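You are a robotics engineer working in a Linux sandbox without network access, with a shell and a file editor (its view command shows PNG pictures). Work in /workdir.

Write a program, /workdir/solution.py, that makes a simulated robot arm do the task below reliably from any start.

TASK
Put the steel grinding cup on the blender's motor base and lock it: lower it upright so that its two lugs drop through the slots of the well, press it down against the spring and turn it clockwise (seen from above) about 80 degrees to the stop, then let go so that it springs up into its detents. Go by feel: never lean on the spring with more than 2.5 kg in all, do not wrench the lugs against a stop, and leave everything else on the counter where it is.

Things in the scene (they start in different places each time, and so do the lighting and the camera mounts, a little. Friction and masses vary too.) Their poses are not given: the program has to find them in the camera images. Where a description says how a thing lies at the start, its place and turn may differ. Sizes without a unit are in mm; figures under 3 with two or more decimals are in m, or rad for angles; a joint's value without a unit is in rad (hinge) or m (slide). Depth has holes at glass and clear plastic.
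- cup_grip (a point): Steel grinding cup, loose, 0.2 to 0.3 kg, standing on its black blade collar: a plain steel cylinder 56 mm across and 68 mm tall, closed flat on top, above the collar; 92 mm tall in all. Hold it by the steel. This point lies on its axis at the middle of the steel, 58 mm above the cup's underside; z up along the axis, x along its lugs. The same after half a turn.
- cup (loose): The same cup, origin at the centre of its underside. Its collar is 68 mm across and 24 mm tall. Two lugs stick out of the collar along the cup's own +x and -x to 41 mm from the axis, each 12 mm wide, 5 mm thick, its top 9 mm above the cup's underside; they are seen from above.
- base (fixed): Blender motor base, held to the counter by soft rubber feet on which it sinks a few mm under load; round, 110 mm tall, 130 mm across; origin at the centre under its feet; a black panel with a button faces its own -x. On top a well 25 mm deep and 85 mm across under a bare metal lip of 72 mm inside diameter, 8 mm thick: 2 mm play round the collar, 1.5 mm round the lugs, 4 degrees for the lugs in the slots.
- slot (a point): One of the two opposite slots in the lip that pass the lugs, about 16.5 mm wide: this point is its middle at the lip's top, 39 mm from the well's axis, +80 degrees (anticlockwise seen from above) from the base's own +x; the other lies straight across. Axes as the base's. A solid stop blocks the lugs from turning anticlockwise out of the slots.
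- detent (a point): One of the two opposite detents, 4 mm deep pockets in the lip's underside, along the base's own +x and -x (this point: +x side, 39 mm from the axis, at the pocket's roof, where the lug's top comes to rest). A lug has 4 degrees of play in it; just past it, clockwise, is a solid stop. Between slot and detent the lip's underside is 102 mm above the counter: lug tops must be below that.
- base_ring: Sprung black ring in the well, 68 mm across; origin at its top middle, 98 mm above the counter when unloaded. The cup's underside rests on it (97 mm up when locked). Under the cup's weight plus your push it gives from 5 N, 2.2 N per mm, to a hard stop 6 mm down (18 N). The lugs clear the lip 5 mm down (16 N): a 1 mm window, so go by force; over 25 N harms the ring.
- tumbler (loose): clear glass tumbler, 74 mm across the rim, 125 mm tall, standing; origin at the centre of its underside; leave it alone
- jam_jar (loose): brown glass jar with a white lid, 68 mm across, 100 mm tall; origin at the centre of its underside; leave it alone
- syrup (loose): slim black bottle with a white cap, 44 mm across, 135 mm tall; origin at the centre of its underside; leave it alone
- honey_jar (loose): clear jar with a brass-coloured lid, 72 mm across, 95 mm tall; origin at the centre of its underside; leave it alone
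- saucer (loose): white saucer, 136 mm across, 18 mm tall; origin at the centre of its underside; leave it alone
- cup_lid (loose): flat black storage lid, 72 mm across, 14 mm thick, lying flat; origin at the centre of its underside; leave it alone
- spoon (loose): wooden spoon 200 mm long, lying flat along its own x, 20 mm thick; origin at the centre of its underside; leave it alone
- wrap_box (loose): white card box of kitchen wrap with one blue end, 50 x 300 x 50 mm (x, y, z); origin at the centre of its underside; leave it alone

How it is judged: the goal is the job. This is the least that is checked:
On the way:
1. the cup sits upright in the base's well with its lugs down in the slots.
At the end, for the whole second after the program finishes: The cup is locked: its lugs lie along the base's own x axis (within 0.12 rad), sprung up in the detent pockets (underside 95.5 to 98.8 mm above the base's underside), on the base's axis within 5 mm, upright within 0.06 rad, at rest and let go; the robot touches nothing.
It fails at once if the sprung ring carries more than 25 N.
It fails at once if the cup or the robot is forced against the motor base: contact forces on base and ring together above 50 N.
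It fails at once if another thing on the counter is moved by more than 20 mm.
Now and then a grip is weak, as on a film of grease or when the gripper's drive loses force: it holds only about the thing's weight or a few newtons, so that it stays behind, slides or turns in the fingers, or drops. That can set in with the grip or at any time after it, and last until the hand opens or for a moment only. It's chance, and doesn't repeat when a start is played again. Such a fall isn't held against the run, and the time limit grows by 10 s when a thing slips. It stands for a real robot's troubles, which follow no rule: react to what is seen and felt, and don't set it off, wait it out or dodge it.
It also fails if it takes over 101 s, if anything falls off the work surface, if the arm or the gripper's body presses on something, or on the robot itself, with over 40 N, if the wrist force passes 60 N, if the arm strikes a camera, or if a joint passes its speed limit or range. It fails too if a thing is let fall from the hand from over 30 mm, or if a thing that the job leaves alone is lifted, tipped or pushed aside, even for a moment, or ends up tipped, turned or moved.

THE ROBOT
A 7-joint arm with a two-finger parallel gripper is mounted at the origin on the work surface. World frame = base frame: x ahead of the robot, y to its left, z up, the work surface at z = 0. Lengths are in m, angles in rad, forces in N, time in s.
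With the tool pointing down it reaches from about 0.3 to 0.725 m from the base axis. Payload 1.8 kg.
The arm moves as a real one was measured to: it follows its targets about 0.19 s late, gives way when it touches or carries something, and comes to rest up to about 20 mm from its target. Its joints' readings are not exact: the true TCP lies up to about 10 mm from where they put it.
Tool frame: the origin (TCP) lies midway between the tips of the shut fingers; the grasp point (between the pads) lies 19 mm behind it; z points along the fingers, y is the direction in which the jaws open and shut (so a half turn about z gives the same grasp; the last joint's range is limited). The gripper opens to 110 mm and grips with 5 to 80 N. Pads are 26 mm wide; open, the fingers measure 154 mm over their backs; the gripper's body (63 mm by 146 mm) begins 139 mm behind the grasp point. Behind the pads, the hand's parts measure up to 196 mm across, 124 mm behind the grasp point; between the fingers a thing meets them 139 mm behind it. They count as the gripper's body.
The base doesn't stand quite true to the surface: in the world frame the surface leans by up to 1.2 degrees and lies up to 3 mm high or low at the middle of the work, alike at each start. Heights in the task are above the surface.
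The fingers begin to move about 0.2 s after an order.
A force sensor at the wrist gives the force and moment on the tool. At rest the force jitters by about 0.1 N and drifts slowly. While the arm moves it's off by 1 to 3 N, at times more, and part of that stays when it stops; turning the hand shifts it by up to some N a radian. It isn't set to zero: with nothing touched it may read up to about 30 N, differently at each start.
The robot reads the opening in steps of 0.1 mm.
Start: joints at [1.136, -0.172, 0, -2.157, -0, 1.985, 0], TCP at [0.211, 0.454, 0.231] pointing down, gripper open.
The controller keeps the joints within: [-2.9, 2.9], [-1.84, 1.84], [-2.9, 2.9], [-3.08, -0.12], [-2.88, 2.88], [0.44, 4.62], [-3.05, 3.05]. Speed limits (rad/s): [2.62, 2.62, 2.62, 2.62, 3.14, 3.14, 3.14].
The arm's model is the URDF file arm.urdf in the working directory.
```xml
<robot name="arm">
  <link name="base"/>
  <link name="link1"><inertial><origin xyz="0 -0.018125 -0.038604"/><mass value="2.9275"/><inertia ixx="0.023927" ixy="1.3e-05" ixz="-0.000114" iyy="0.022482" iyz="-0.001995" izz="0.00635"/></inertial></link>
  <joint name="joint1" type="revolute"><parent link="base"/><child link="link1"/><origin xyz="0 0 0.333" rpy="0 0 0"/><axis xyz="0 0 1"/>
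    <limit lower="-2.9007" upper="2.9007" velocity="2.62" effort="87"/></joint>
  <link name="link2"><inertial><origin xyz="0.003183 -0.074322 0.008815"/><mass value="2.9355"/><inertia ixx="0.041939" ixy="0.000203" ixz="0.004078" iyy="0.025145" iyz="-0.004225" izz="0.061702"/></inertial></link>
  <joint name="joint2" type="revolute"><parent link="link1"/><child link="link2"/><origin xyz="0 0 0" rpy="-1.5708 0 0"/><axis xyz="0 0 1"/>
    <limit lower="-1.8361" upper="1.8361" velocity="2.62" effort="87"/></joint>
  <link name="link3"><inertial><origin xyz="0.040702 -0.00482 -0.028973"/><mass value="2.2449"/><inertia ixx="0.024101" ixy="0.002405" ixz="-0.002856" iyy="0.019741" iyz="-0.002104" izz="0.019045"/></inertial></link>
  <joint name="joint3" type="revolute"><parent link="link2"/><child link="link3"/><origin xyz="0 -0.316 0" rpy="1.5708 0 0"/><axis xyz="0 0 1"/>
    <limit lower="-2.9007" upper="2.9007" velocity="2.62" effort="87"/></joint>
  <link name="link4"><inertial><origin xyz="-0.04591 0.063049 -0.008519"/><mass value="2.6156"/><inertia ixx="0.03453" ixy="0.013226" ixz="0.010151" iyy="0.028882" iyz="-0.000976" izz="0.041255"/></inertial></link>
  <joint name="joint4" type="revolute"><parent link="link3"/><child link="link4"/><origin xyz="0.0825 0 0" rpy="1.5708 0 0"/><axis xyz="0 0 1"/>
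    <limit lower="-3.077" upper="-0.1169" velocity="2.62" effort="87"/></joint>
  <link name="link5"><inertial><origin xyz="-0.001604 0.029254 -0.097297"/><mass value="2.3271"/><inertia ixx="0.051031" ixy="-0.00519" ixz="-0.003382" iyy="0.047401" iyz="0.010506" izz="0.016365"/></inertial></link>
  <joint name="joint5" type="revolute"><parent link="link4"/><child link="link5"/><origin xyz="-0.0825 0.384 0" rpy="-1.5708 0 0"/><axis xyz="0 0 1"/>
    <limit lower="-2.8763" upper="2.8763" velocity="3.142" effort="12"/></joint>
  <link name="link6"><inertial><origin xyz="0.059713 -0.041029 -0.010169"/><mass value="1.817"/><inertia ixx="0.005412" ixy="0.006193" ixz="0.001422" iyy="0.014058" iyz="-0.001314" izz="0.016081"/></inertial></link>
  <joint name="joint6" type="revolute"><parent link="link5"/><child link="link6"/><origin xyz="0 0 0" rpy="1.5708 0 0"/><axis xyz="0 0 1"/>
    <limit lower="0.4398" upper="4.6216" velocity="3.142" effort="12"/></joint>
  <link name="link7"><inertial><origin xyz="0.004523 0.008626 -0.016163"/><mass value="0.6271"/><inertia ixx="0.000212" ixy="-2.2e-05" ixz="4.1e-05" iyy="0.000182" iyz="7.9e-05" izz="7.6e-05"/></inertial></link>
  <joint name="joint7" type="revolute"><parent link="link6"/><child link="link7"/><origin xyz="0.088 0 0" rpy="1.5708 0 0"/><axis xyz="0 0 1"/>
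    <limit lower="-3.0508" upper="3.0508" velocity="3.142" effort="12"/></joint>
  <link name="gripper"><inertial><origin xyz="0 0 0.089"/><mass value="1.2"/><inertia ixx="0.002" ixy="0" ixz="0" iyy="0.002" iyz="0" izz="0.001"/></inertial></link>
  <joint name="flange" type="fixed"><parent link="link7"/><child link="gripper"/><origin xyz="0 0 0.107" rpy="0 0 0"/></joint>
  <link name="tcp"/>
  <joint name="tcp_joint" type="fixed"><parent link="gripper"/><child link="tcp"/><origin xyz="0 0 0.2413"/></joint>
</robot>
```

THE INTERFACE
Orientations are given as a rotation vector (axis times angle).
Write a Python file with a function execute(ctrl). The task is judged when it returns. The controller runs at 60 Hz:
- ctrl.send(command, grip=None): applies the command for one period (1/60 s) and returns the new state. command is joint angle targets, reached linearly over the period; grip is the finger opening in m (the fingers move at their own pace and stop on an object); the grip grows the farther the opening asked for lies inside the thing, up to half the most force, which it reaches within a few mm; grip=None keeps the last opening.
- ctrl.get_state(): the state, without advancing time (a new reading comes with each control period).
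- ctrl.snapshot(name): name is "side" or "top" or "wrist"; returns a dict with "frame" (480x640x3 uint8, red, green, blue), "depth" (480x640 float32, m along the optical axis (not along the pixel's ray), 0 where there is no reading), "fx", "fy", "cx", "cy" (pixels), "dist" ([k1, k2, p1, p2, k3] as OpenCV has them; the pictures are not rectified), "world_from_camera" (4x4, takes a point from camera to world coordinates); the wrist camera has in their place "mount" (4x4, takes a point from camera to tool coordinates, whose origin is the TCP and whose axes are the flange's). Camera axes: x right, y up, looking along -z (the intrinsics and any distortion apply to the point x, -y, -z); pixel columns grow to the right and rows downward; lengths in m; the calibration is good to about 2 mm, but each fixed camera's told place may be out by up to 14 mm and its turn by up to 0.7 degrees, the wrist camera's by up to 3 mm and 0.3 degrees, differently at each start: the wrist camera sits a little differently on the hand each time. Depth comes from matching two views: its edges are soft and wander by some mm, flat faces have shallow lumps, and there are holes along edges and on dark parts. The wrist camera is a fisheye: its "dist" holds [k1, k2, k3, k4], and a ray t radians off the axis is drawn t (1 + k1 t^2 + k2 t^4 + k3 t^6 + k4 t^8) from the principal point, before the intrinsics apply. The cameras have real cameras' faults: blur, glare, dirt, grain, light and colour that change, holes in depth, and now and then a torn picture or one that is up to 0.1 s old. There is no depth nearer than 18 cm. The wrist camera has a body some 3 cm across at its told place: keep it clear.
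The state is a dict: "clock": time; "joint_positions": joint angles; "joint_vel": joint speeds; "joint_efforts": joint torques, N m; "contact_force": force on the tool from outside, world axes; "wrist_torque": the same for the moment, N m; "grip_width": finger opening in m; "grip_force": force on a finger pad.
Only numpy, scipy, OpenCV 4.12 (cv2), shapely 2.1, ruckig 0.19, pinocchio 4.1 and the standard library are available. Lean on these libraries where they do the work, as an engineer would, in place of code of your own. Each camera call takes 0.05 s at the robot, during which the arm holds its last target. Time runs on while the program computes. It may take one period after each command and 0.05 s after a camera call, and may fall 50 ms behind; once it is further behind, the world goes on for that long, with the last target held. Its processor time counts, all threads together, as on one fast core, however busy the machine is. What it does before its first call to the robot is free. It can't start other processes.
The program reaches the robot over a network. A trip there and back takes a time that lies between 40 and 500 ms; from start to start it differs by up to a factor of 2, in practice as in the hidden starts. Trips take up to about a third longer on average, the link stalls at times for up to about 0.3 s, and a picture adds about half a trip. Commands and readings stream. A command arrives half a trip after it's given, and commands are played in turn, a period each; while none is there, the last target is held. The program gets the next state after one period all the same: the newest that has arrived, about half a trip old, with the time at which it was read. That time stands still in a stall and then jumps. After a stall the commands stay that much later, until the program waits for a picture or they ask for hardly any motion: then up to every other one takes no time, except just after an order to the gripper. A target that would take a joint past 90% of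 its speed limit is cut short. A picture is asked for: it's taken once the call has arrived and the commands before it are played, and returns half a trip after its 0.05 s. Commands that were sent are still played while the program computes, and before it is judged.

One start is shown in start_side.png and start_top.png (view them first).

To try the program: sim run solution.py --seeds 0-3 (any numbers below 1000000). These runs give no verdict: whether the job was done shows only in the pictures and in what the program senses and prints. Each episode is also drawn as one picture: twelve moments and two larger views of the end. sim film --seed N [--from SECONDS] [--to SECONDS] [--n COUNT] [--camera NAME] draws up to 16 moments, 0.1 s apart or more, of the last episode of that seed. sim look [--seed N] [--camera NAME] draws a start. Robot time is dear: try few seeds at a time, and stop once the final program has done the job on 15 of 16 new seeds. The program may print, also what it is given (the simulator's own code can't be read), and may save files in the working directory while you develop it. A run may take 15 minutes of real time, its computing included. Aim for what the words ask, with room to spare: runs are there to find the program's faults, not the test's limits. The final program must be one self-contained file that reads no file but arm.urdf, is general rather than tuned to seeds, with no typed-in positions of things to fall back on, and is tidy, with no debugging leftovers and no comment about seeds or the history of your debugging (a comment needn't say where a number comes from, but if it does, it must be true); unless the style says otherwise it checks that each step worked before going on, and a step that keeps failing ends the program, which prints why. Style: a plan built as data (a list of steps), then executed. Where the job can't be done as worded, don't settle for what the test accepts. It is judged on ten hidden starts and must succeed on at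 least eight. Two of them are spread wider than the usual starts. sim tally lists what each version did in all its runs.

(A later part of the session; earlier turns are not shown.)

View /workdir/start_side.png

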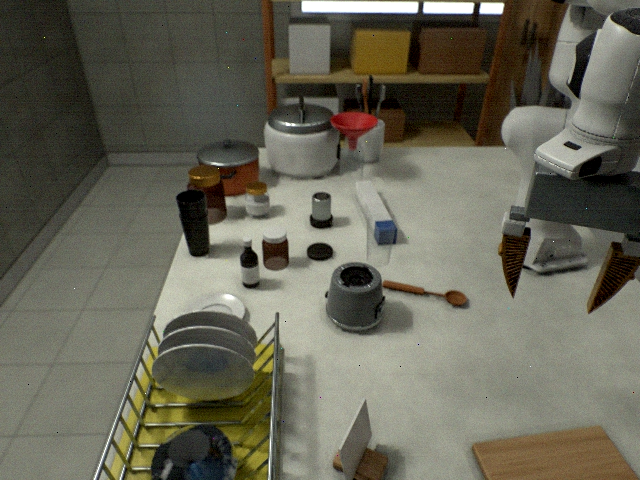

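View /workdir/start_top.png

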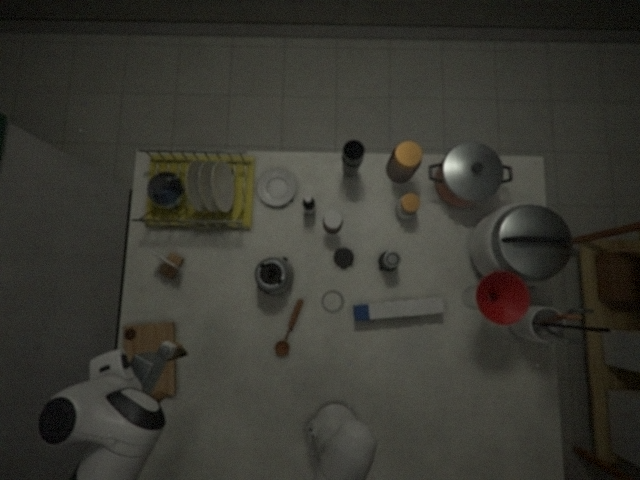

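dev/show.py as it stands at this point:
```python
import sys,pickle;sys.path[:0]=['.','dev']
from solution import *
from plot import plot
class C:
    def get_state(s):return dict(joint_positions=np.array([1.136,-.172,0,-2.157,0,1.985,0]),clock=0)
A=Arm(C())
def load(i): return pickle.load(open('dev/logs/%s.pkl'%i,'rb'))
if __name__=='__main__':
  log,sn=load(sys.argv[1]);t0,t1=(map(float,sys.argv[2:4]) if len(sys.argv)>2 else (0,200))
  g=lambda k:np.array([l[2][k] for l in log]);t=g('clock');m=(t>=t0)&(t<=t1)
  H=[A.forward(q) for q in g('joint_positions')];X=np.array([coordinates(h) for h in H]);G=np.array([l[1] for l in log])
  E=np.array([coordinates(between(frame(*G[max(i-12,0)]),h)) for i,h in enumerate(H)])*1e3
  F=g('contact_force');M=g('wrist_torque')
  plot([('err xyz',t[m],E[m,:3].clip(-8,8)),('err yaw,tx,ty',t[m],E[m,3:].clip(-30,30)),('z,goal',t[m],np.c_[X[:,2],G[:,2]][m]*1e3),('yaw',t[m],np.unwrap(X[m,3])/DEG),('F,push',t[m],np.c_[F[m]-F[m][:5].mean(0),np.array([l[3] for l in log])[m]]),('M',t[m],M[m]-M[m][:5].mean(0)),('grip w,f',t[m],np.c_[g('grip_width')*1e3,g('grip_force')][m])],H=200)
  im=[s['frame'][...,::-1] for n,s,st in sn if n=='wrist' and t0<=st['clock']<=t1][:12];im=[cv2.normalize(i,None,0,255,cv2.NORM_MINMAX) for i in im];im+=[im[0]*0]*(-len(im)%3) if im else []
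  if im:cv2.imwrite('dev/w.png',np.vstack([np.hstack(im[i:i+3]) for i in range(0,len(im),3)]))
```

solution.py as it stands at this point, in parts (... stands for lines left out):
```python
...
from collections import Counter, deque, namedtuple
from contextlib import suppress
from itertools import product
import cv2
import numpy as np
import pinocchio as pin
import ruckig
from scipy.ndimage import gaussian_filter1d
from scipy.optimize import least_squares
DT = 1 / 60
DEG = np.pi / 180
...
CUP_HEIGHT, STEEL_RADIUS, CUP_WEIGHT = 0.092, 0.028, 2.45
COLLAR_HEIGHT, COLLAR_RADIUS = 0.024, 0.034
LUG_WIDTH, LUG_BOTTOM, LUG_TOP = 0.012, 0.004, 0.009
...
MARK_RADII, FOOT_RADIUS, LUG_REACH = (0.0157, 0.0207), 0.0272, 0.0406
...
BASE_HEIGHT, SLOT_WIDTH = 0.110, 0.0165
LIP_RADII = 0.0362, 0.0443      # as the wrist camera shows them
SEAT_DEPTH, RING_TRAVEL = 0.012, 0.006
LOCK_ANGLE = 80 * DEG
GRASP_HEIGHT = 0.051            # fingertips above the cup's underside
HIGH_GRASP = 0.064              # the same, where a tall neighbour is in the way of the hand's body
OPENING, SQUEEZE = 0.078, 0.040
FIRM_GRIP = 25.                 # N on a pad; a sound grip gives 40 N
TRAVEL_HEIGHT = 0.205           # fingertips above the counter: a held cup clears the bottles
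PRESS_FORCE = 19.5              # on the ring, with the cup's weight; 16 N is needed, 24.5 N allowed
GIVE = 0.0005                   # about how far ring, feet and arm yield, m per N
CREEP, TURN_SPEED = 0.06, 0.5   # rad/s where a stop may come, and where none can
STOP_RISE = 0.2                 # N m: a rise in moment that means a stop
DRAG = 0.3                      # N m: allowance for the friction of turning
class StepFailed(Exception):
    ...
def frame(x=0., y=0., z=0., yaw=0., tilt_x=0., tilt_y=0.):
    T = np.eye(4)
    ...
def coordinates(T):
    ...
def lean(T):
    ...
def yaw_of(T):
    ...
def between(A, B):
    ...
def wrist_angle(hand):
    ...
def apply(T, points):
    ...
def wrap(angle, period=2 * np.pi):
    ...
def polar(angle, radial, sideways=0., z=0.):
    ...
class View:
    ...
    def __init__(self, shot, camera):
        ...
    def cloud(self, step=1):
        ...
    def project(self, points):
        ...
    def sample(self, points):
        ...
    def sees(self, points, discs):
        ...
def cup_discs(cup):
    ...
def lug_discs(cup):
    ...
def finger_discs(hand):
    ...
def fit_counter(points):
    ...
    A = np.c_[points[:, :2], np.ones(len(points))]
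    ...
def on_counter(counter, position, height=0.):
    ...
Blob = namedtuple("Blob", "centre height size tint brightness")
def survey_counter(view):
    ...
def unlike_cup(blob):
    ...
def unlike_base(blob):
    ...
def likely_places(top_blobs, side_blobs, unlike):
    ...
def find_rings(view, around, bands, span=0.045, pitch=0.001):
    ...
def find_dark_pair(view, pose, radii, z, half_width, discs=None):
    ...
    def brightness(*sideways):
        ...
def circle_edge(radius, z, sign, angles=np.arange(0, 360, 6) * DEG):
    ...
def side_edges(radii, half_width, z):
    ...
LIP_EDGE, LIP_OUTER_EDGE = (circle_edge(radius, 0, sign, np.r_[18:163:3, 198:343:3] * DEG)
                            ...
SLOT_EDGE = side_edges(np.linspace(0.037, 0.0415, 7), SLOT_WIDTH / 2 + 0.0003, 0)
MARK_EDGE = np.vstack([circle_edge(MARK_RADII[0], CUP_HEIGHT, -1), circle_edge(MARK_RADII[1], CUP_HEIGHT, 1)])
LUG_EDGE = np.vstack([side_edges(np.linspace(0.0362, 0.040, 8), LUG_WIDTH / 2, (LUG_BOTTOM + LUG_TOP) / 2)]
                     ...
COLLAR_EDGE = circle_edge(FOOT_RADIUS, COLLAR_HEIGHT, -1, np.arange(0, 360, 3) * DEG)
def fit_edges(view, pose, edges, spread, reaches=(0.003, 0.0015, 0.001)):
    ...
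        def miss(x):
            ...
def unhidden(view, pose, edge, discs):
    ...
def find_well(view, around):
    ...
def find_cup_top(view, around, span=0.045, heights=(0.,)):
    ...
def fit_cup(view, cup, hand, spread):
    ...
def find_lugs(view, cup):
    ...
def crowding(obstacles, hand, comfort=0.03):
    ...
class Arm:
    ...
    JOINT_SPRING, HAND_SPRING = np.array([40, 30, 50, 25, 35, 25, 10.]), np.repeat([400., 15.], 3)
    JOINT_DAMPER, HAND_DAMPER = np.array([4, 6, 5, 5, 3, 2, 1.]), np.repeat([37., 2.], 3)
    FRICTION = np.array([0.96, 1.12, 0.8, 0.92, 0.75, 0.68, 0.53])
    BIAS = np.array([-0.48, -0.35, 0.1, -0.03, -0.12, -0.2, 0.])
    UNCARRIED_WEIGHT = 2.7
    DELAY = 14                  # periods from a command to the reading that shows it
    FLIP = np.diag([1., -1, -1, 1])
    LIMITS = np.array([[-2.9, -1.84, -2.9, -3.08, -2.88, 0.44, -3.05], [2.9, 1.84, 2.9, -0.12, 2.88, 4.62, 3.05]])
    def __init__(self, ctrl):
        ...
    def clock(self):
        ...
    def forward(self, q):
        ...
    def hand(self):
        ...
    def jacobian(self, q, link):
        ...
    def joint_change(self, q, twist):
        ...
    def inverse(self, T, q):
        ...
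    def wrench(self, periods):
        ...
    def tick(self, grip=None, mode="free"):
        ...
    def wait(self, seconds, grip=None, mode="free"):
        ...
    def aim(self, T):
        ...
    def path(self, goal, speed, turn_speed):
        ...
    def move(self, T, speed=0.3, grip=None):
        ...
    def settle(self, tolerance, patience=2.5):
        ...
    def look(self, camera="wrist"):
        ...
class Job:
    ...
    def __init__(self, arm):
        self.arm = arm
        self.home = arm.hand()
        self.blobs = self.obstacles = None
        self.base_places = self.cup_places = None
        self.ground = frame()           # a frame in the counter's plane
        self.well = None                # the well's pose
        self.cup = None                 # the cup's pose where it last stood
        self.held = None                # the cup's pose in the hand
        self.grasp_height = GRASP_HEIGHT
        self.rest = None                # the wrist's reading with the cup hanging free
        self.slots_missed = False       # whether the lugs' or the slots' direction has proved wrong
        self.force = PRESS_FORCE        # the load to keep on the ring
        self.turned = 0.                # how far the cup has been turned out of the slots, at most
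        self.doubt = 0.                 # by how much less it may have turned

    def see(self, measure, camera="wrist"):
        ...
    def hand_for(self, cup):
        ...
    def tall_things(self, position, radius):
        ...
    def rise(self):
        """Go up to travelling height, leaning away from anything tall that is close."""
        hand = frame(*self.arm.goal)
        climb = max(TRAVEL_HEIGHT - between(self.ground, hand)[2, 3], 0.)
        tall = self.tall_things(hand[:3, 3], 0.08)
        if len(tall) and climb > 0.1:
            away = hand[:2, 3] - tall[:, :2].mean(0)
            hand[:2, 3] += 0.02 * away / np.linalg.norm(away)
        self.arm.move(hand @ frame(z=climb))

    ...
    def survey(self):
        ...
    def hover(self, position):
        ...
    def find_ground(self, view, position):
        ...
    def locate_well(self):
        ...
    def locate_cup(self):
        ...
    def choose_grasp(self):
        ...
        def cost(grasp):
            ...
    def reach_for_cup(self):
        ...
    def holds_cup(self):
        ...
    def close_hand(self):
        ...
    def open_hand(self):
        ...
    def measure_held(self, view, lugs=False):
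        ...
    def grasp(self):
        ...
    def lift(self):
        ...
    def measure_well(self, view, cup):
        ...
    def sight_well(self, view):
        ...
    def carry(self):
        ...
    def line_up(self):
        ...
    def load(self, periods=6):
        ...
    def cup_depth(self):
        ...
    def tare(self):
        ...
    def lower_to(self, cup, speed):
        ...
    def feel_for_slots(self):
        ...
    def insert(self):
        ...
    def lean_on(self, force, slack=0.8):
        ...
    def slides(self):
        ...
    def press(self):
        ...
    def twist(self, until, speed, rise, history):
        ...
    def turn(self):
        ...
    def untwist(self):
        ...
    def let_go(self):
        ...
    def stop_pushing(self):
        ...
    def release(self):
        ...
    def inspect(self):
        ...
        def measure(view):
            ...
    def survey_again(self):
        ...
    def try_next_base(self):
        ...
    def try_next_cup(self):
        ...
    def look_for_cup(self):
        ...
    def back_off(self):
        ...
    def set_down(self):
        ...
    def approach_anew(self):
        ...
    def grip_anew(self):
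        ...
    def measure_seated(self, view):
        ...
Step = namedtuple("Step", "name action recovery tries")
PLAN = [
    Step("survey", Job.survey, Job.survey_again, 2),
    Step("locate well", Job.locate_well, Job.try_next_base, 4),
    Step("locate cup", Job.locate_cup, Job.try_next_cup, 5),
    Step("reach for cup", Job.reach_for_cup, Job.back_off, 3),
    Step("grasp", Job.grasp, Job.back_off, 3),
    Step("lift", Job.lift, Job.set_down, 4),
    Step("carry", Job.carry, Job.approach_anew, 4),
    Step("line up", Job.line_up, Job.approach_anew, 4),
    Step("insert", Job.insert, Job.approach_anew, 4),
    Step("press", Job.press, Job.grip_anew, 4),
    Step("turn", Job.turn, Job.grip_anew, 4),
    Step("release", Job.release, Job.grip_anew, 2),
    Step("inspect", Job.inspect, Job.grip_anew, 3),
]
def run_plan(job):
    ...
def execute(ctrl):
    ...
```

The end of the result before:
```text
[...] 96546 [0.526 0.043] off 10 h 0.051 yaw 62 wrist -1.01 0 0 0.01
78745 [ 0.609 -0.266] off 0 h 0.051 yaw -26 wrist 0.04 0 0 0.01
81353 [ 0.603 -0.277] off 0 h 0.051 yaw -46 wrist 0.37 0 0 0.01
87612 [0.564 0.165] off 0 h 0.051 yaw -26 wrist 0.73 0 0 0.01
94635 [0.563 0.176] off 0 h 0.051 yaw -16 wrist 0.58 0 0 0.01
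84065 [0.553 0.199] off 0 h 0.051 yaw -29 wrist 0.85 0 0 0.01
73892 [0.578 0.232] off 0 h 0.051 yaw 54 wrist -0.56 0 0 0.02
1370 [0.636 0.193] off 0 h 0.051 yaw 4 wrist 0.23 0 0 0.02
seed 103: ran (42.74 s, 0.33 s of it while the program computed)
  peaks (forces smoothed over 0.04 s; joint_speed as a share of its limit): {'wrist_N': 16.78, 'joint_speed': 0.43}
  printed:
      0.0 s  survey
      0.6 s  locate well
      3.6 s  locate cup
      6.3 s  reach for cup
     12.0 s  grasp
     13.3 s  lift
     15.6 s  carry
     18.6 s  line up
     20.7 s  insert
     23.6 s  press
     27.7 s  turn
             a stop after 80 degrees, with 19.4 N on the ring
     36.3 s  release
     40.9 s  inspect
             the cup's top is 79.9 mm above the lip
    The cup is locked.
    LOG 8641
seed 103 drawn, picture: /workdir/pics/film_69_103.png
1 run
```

```bash
cd /workdir && python3 dev/show.py 8641 3 21
```

View /workdir/dev/v.png

View /workdir/pics/film_69_103.png

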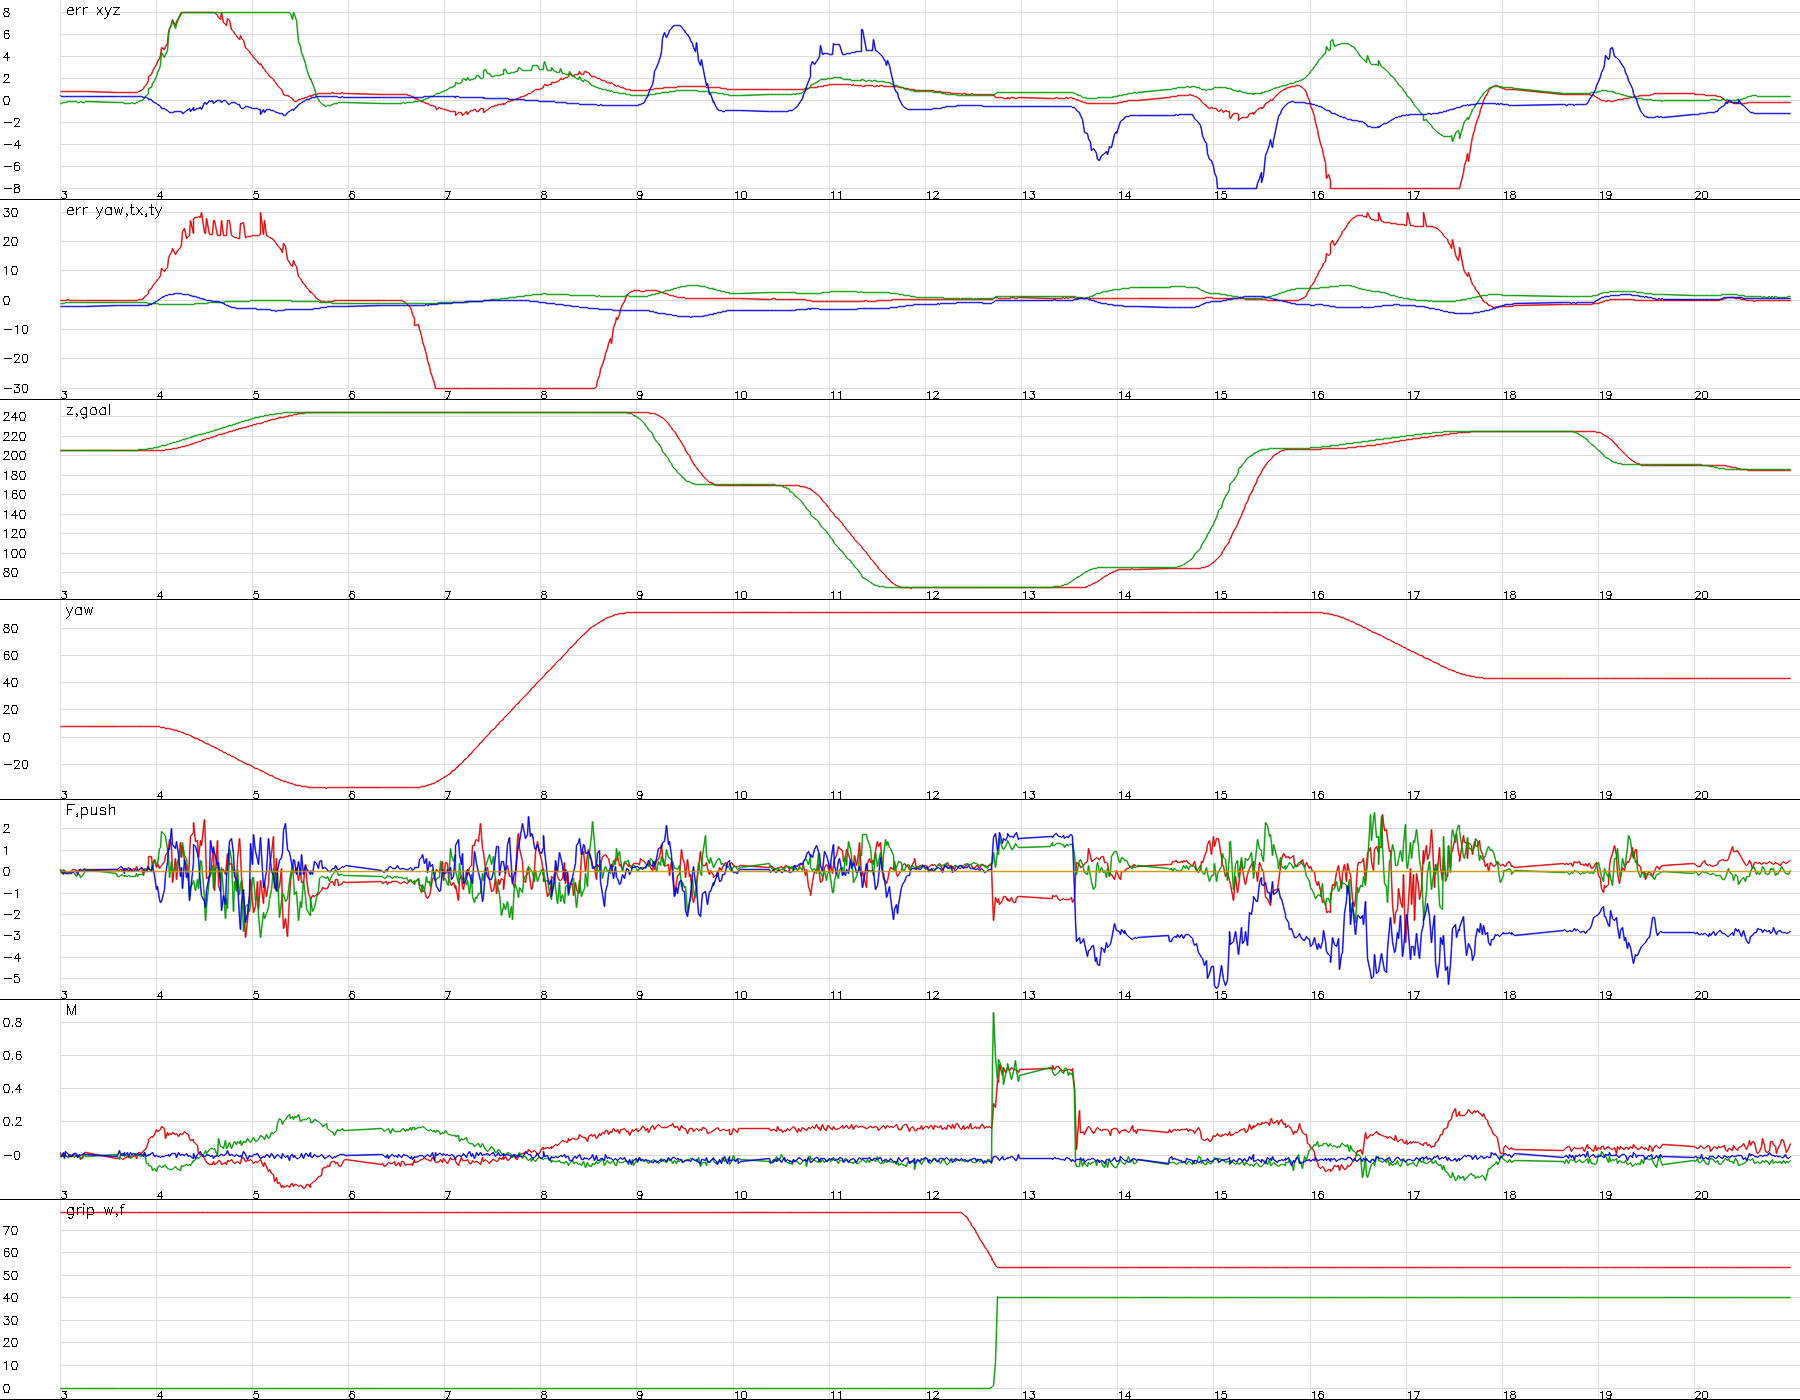

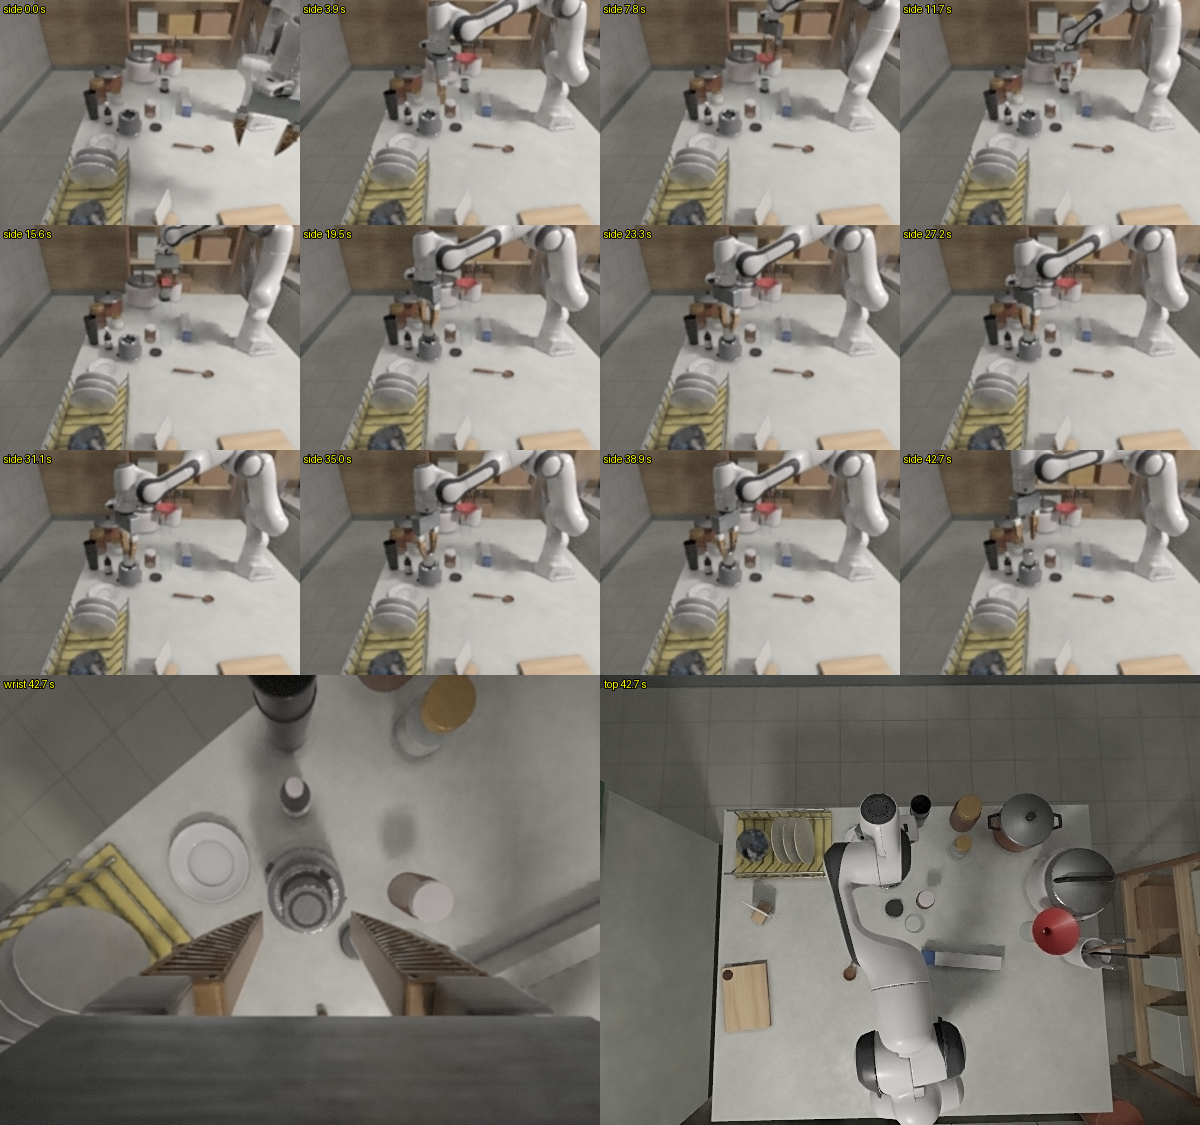

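```bash
cd /workdir && python3 - <<'E'
s=open('solution.py').read()
a="        climb = max(TRAVEL_HEIGHT - between(self.ground, hand)[2, 3], 0.)\n"
assert a in s
s=s.replace(a,"        climb = max(TRAVEL_HEIGHT + self.grasp_height - GRASP_HEIGHT - between(self.ground, hand)[2, 3], 0.)\n")
s=s.replace("        self.grasp_height = GRASP_HEIGHT\n","        self.grasp_height = GRASP_HEIGHT  # as chosen for picking the cup up\n")
open('solution.py','w').write(s)
E
sim run solution.py --seeds 200-215 > dev/final2.txt; grep -vE " s  [a-z ]+$|printed|drawn" dev/final2.txt | sed 's/(forces.*limit)//'; python3 - <<'E'
import re,cv2,numpy as np
f=re.findall(r'picture: (\S+)',open('/workdir/dev/final2.txt').read());print(len(f))
im=[cv2.resize(cv2.imread(x)[675:],None,fx=.55,fy=.55) for x in f];im+=[im[0]*0]*(-len(im)%3)
cv2.imwrite('/workdir/dev/w.png',np.vstack([np.hstack(im[i:i+3]) for i in range(0,len(im),3)]))
E
sim tally | tail -8
```

View /workdir/dev/w.png

```text
seed 200: ran (41.37 s, 0.4 s of it while the program computed)
  peaks : {'wrist_N': 16.89, 'joint_speed': 0.49}
             a stop after 81 degrees, with 18.4 N on the ring
             the cup's top is 80.0 mm above the lip
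    The cup is locked.
seed 201: ran (43.68 s, 0.36 s of it while the program computed)
  peaks : {'wrist_N': 17.15, 'joint_speed': 0.43}
             a stop after 81 degrees, with 19.6 N on the ring
             the cup's top is 80.0 mm above the lip
    The cup is locked.
seed 202: ran (41.13 s, 0.25 s of it while the program computed)
  peaks : {'wrist_N': 20.11, 'joint_speed': 0.42}
             a stop after 81 degrees, with 20.7 N on the ring
             the cup's top is 79.8 mm above the lip
    The cup is locked.
seed 203: ran (40.19 s, 0.34 s of it while the program computed)
  peaks : {'wrist_N': 17.05, 'joint_speed': 0.4}
             a stop after 82 degrees, with 18.5 N on the ring
             the cup's top is 79.8 mm above the lip
    The cup is locked.
seed 204: ran (39.98 s, 0.29 s of it while the program computed)
  peaks : {'wrist_N': 16.56, 'joint_speed': 0.56}
             a stop after 81 degrees, with 18.6 N on the ring
             the cup's top is 80.2 mm above the lip
    The cup is locked.
seed 205: ran (42.72 s, 0.26 s of it while the program computed)
  peaks : {'wrist_N': 17.22, 'joint_speed': 0.36}
             a stop after 82 degrees, with 18.6 N on the ring
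             the cup's top is 79.3 mm above the lip
    The cup is locked.
seed 206: ran (41.23 s, 0.47 s of it while the program computed)
  peaks : {'wrist_N': 16.63, 'joint_speed': 0.39}
             a stop after 81 degrees, with 19.3 N on the ring
             the cup's top is 79.6 mm above the lip
    The cup is locked.
seed 207: ran (42.12 s, 0.43 s of it while the program computed)
  peaks : {'wrist_N': 16.77, 'joint_speed': 0.42}
             a stop after 81 degrees, with 18.0 N on the ring
             the cup's top is 79.7 mm above the lip
    The cup is locked.
seed 208: ran (44.3 s, 0.42 s of it while the program computed)
  peaks : {'wrist_N': 16.28, 'joint_speed': 0.42}
             a stop after 80 degrees, with 18.4 N on the ring
             the cup's top is 79.9 mm above the lip
    The cup is locked.
seed 209: ran (41.25 s, 0.28 s of it while the program computed)
  peaks : {'wrist_N': 17.07, 'joint_speed': 0.42}
             a stop after 81 degrees, with 18.8 N on the ring
             the cup's top is 80.2 mm above the lip
    The cup is locked.
seed 210: ran (50.33 s, 0.21 s of it while the program computed)
  peaks : {'wrist_N': 17.32, 'joint_speed': 0.41}
     14.5 s  lift failed: the cup slips in the fingers
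             a stop after 80 degrees, with 19.2 N on the ring
             the cup's top is 80.2 mm above the lip
    The cup is locked.
seed 211: ran (42.01 s, 0.26 s of it while the program computed)
  peaks : {'wrist_N': 16.98, 'joint_speed': 0.34}
             a stop after 81 degrees, with 18.0 N on the ring
             the cup's top is 79.7 mm above the lip
    The cup is locked.
seed 212: ran (41.52 s, 0.23 s of it while the program computed)
  peaks : {'wrist_N': 18.92, 'joint_speed': 0.61}
             a stop after 80 degrees, with 20.4 N on the ring
             the cup's top is 80.0 mm above the lip
    The cup is locked.
seed 213: ran (39.71 s, 0.37 s of it while the program computed)
  peaks : {'wrist_N': 16.93, 'joint_speed': 0.43}
             a stop after 82 degrees, with 19.0 N on the ring
             the cup's top is 80.0 mm above the lip
    The cup is locked.
seed 214: ran (40.68 s, 0.38 s of it while the program computed)
  peaks : {'wrist_N': 16.93, 'joint_speed': 0.41}
             a stop after 82 degrees, with 18.8 N on the ring
             the cup's top is 80.3 mm above the lip
    The cup is locked.
seed 215: ran (41.45 s, 0.26 s of it while the program computed)
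  peaks : {'wrist_N': 17.18, 'joint_speed': 0.52}
             a stop after 81 degrees, with 19.1 N on the ring
             the cup's top is 80.0 mm above the lip
    The cup is locked.
16 run
16
version 20, dev/rec.py: 1 runs, on seeds 51; peak wrist force 17 N, highest fall 27 mm, largest shift of a thing to be left alone 0 mm
version 21, dev/rec.py: 1 runs, on seeds 52; peak wrist force 4 N, highest fall 4 mm, largest shift of a thing to be left alone 0 mm
version 22, dev/rec.py: 1 runs, on seeds 52; peak wrist force 16 N, highest fall 0 mm, largest shift of a thing to be left alone 0 mm
version 23, dev/rec.py: 1 runs, on seeds 53; peak wrist force 17 N, highest fall 26 mm, largest shift of a thing to be left alone 0 mm
version 24, solution.py: 16 runs, on seeds 100-115; peak wrist force 20 N, highest fall 0 mm, largest shift of a thing to be left alone 0 mm
version 25, dev/rec.py: 1 runs, on seeds 103; peak wrist force 2 N, highest fall 0 mm, largest shift of a thing to be left alone 0 mm
version 26, dev/rec.py: 1 runs, on seeds 103; peak wrist force 17 N, highest fall 0 mm, largest shift of a thing to be left alone 0 mm
version 27, solution.py as it stands: 16 runs, on seeds 200-215; peak wrist force 20 N, highest fall 0 mm, largest shift of a thing to be left alone 0 mm
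```

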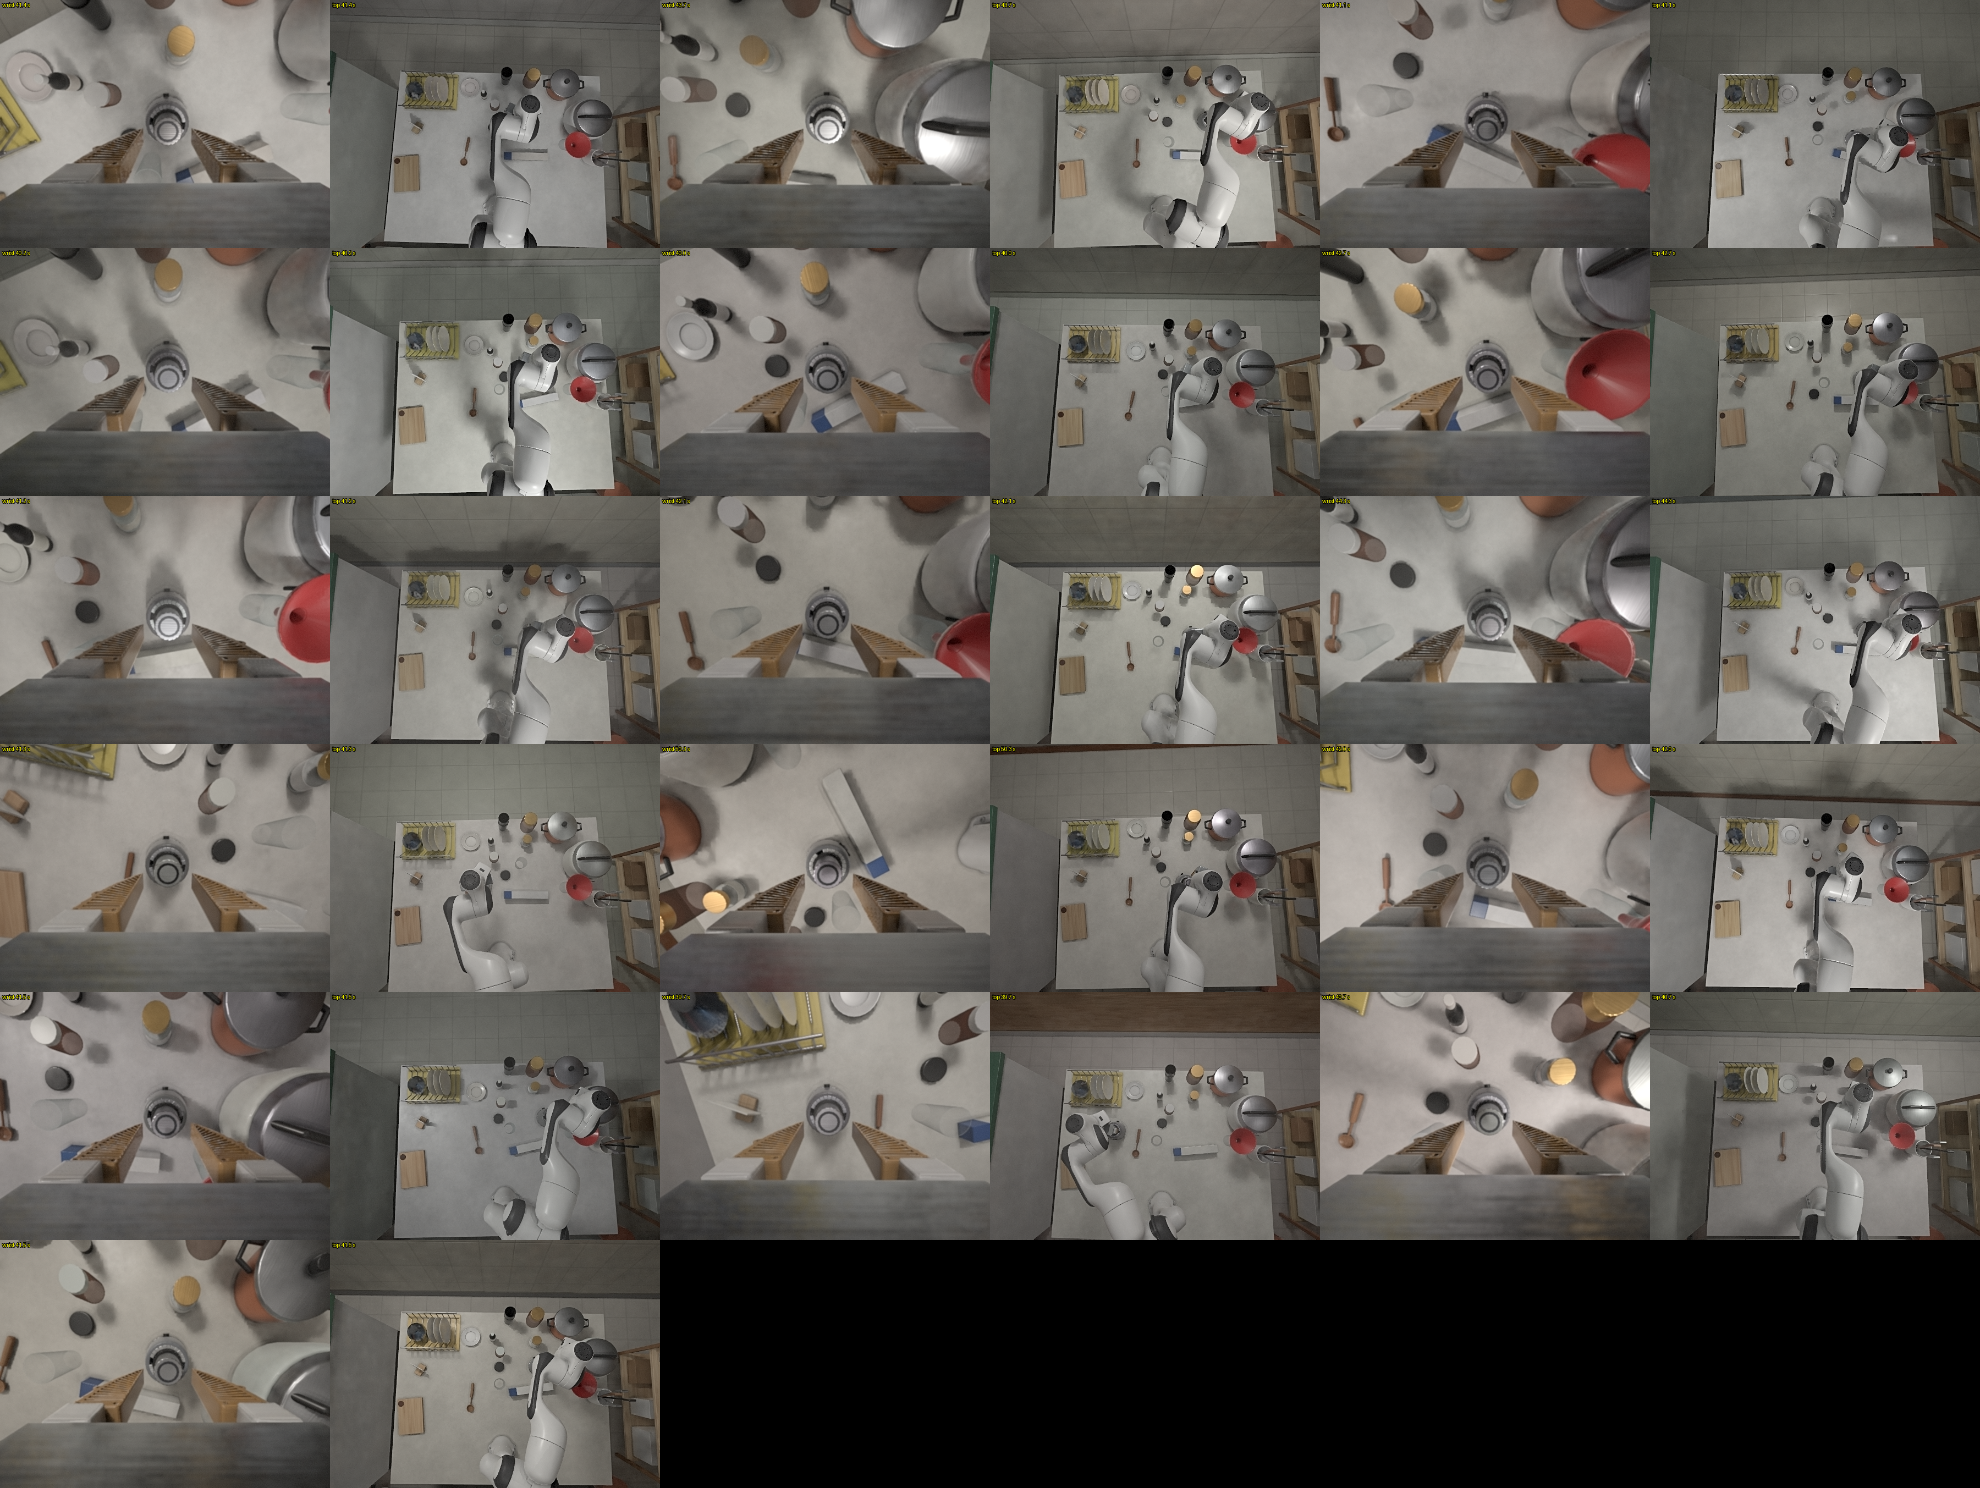

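```bash
cd /workdir && sim tally | cut -c1-190; grep -nE "DEV|seed|pickle|open\(" solution.py; python3 -m py_compile solution.py && echo ok
```

```text
versions 1-15: 28 runs
version 16, dev/rec.py: 1 runs, on seeds 28; peak wrist force 17 N, highest fall 0 mm, largest shift of a thing to be left alone 0 mm
version 17, dev/rec.py: 1 runs, on seeds 26; peak wrist force 19 N, highest fall 8 mm, largest shift of a thing to be left alone 0 mm
version 18, dev/rec.py: 16 runs, on seeds 30-45; peak wrist force 20 N, highest fall 0 mm, largest shift of a thing to be left alone 0 mm
version 19, dev/rec.py: 1 runs, on seeds 50; peak wrist force 17 N, highest fall 0 mm, largest shift of a thing to be left alone 0 mm
version 20, dev/rec.py: 1 runs, on seeds 51; peak wrist force 17 N, highest fall 27 mm, largest shift of a thing to be left alone 0 mm
version 21, dev/rec.py: 1 runs, on seeds 52; peak wrist force 4 N, highest fall 4 mm, largest shift of a thing to be left alone 0 mm
version 22, dev/rec.py: 1 runs, on seeds 52; peak wrist force 16 N, highest fall 0 mm, largest shift of a thing to be left alone 0 mm
version 23, dev/rec.py: 1 runs, on seeds 53; peak wrist force 17 N, highest fall 26 mm, largest shift of a thing to be left alone 0 mm
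version 24, solution.py: 16 runs, on seeds 100-115; peak wrist force 20 N, highest fall 0 mm, largest shift of a thing to be left alone 0 mm
version 25, dev/rec.py: 1 runs, on seeds 103; peak wrist force 2 N, highest fall 0 mm, largest shift of a thing to be left alone 0 mm
version 26, dev/rec.py: 1 runs, on seeds 103; peak wrist force 17 N, highest fall 0 mm, largest shift of a thing to be left alone 0 mm
version 27, solution.py as it stands: 16 runs, on seeds 200-215; peak wrist force 20 N, highest fall 0 mm, largest shift of a thing to be left alone 0 mm
ok
```

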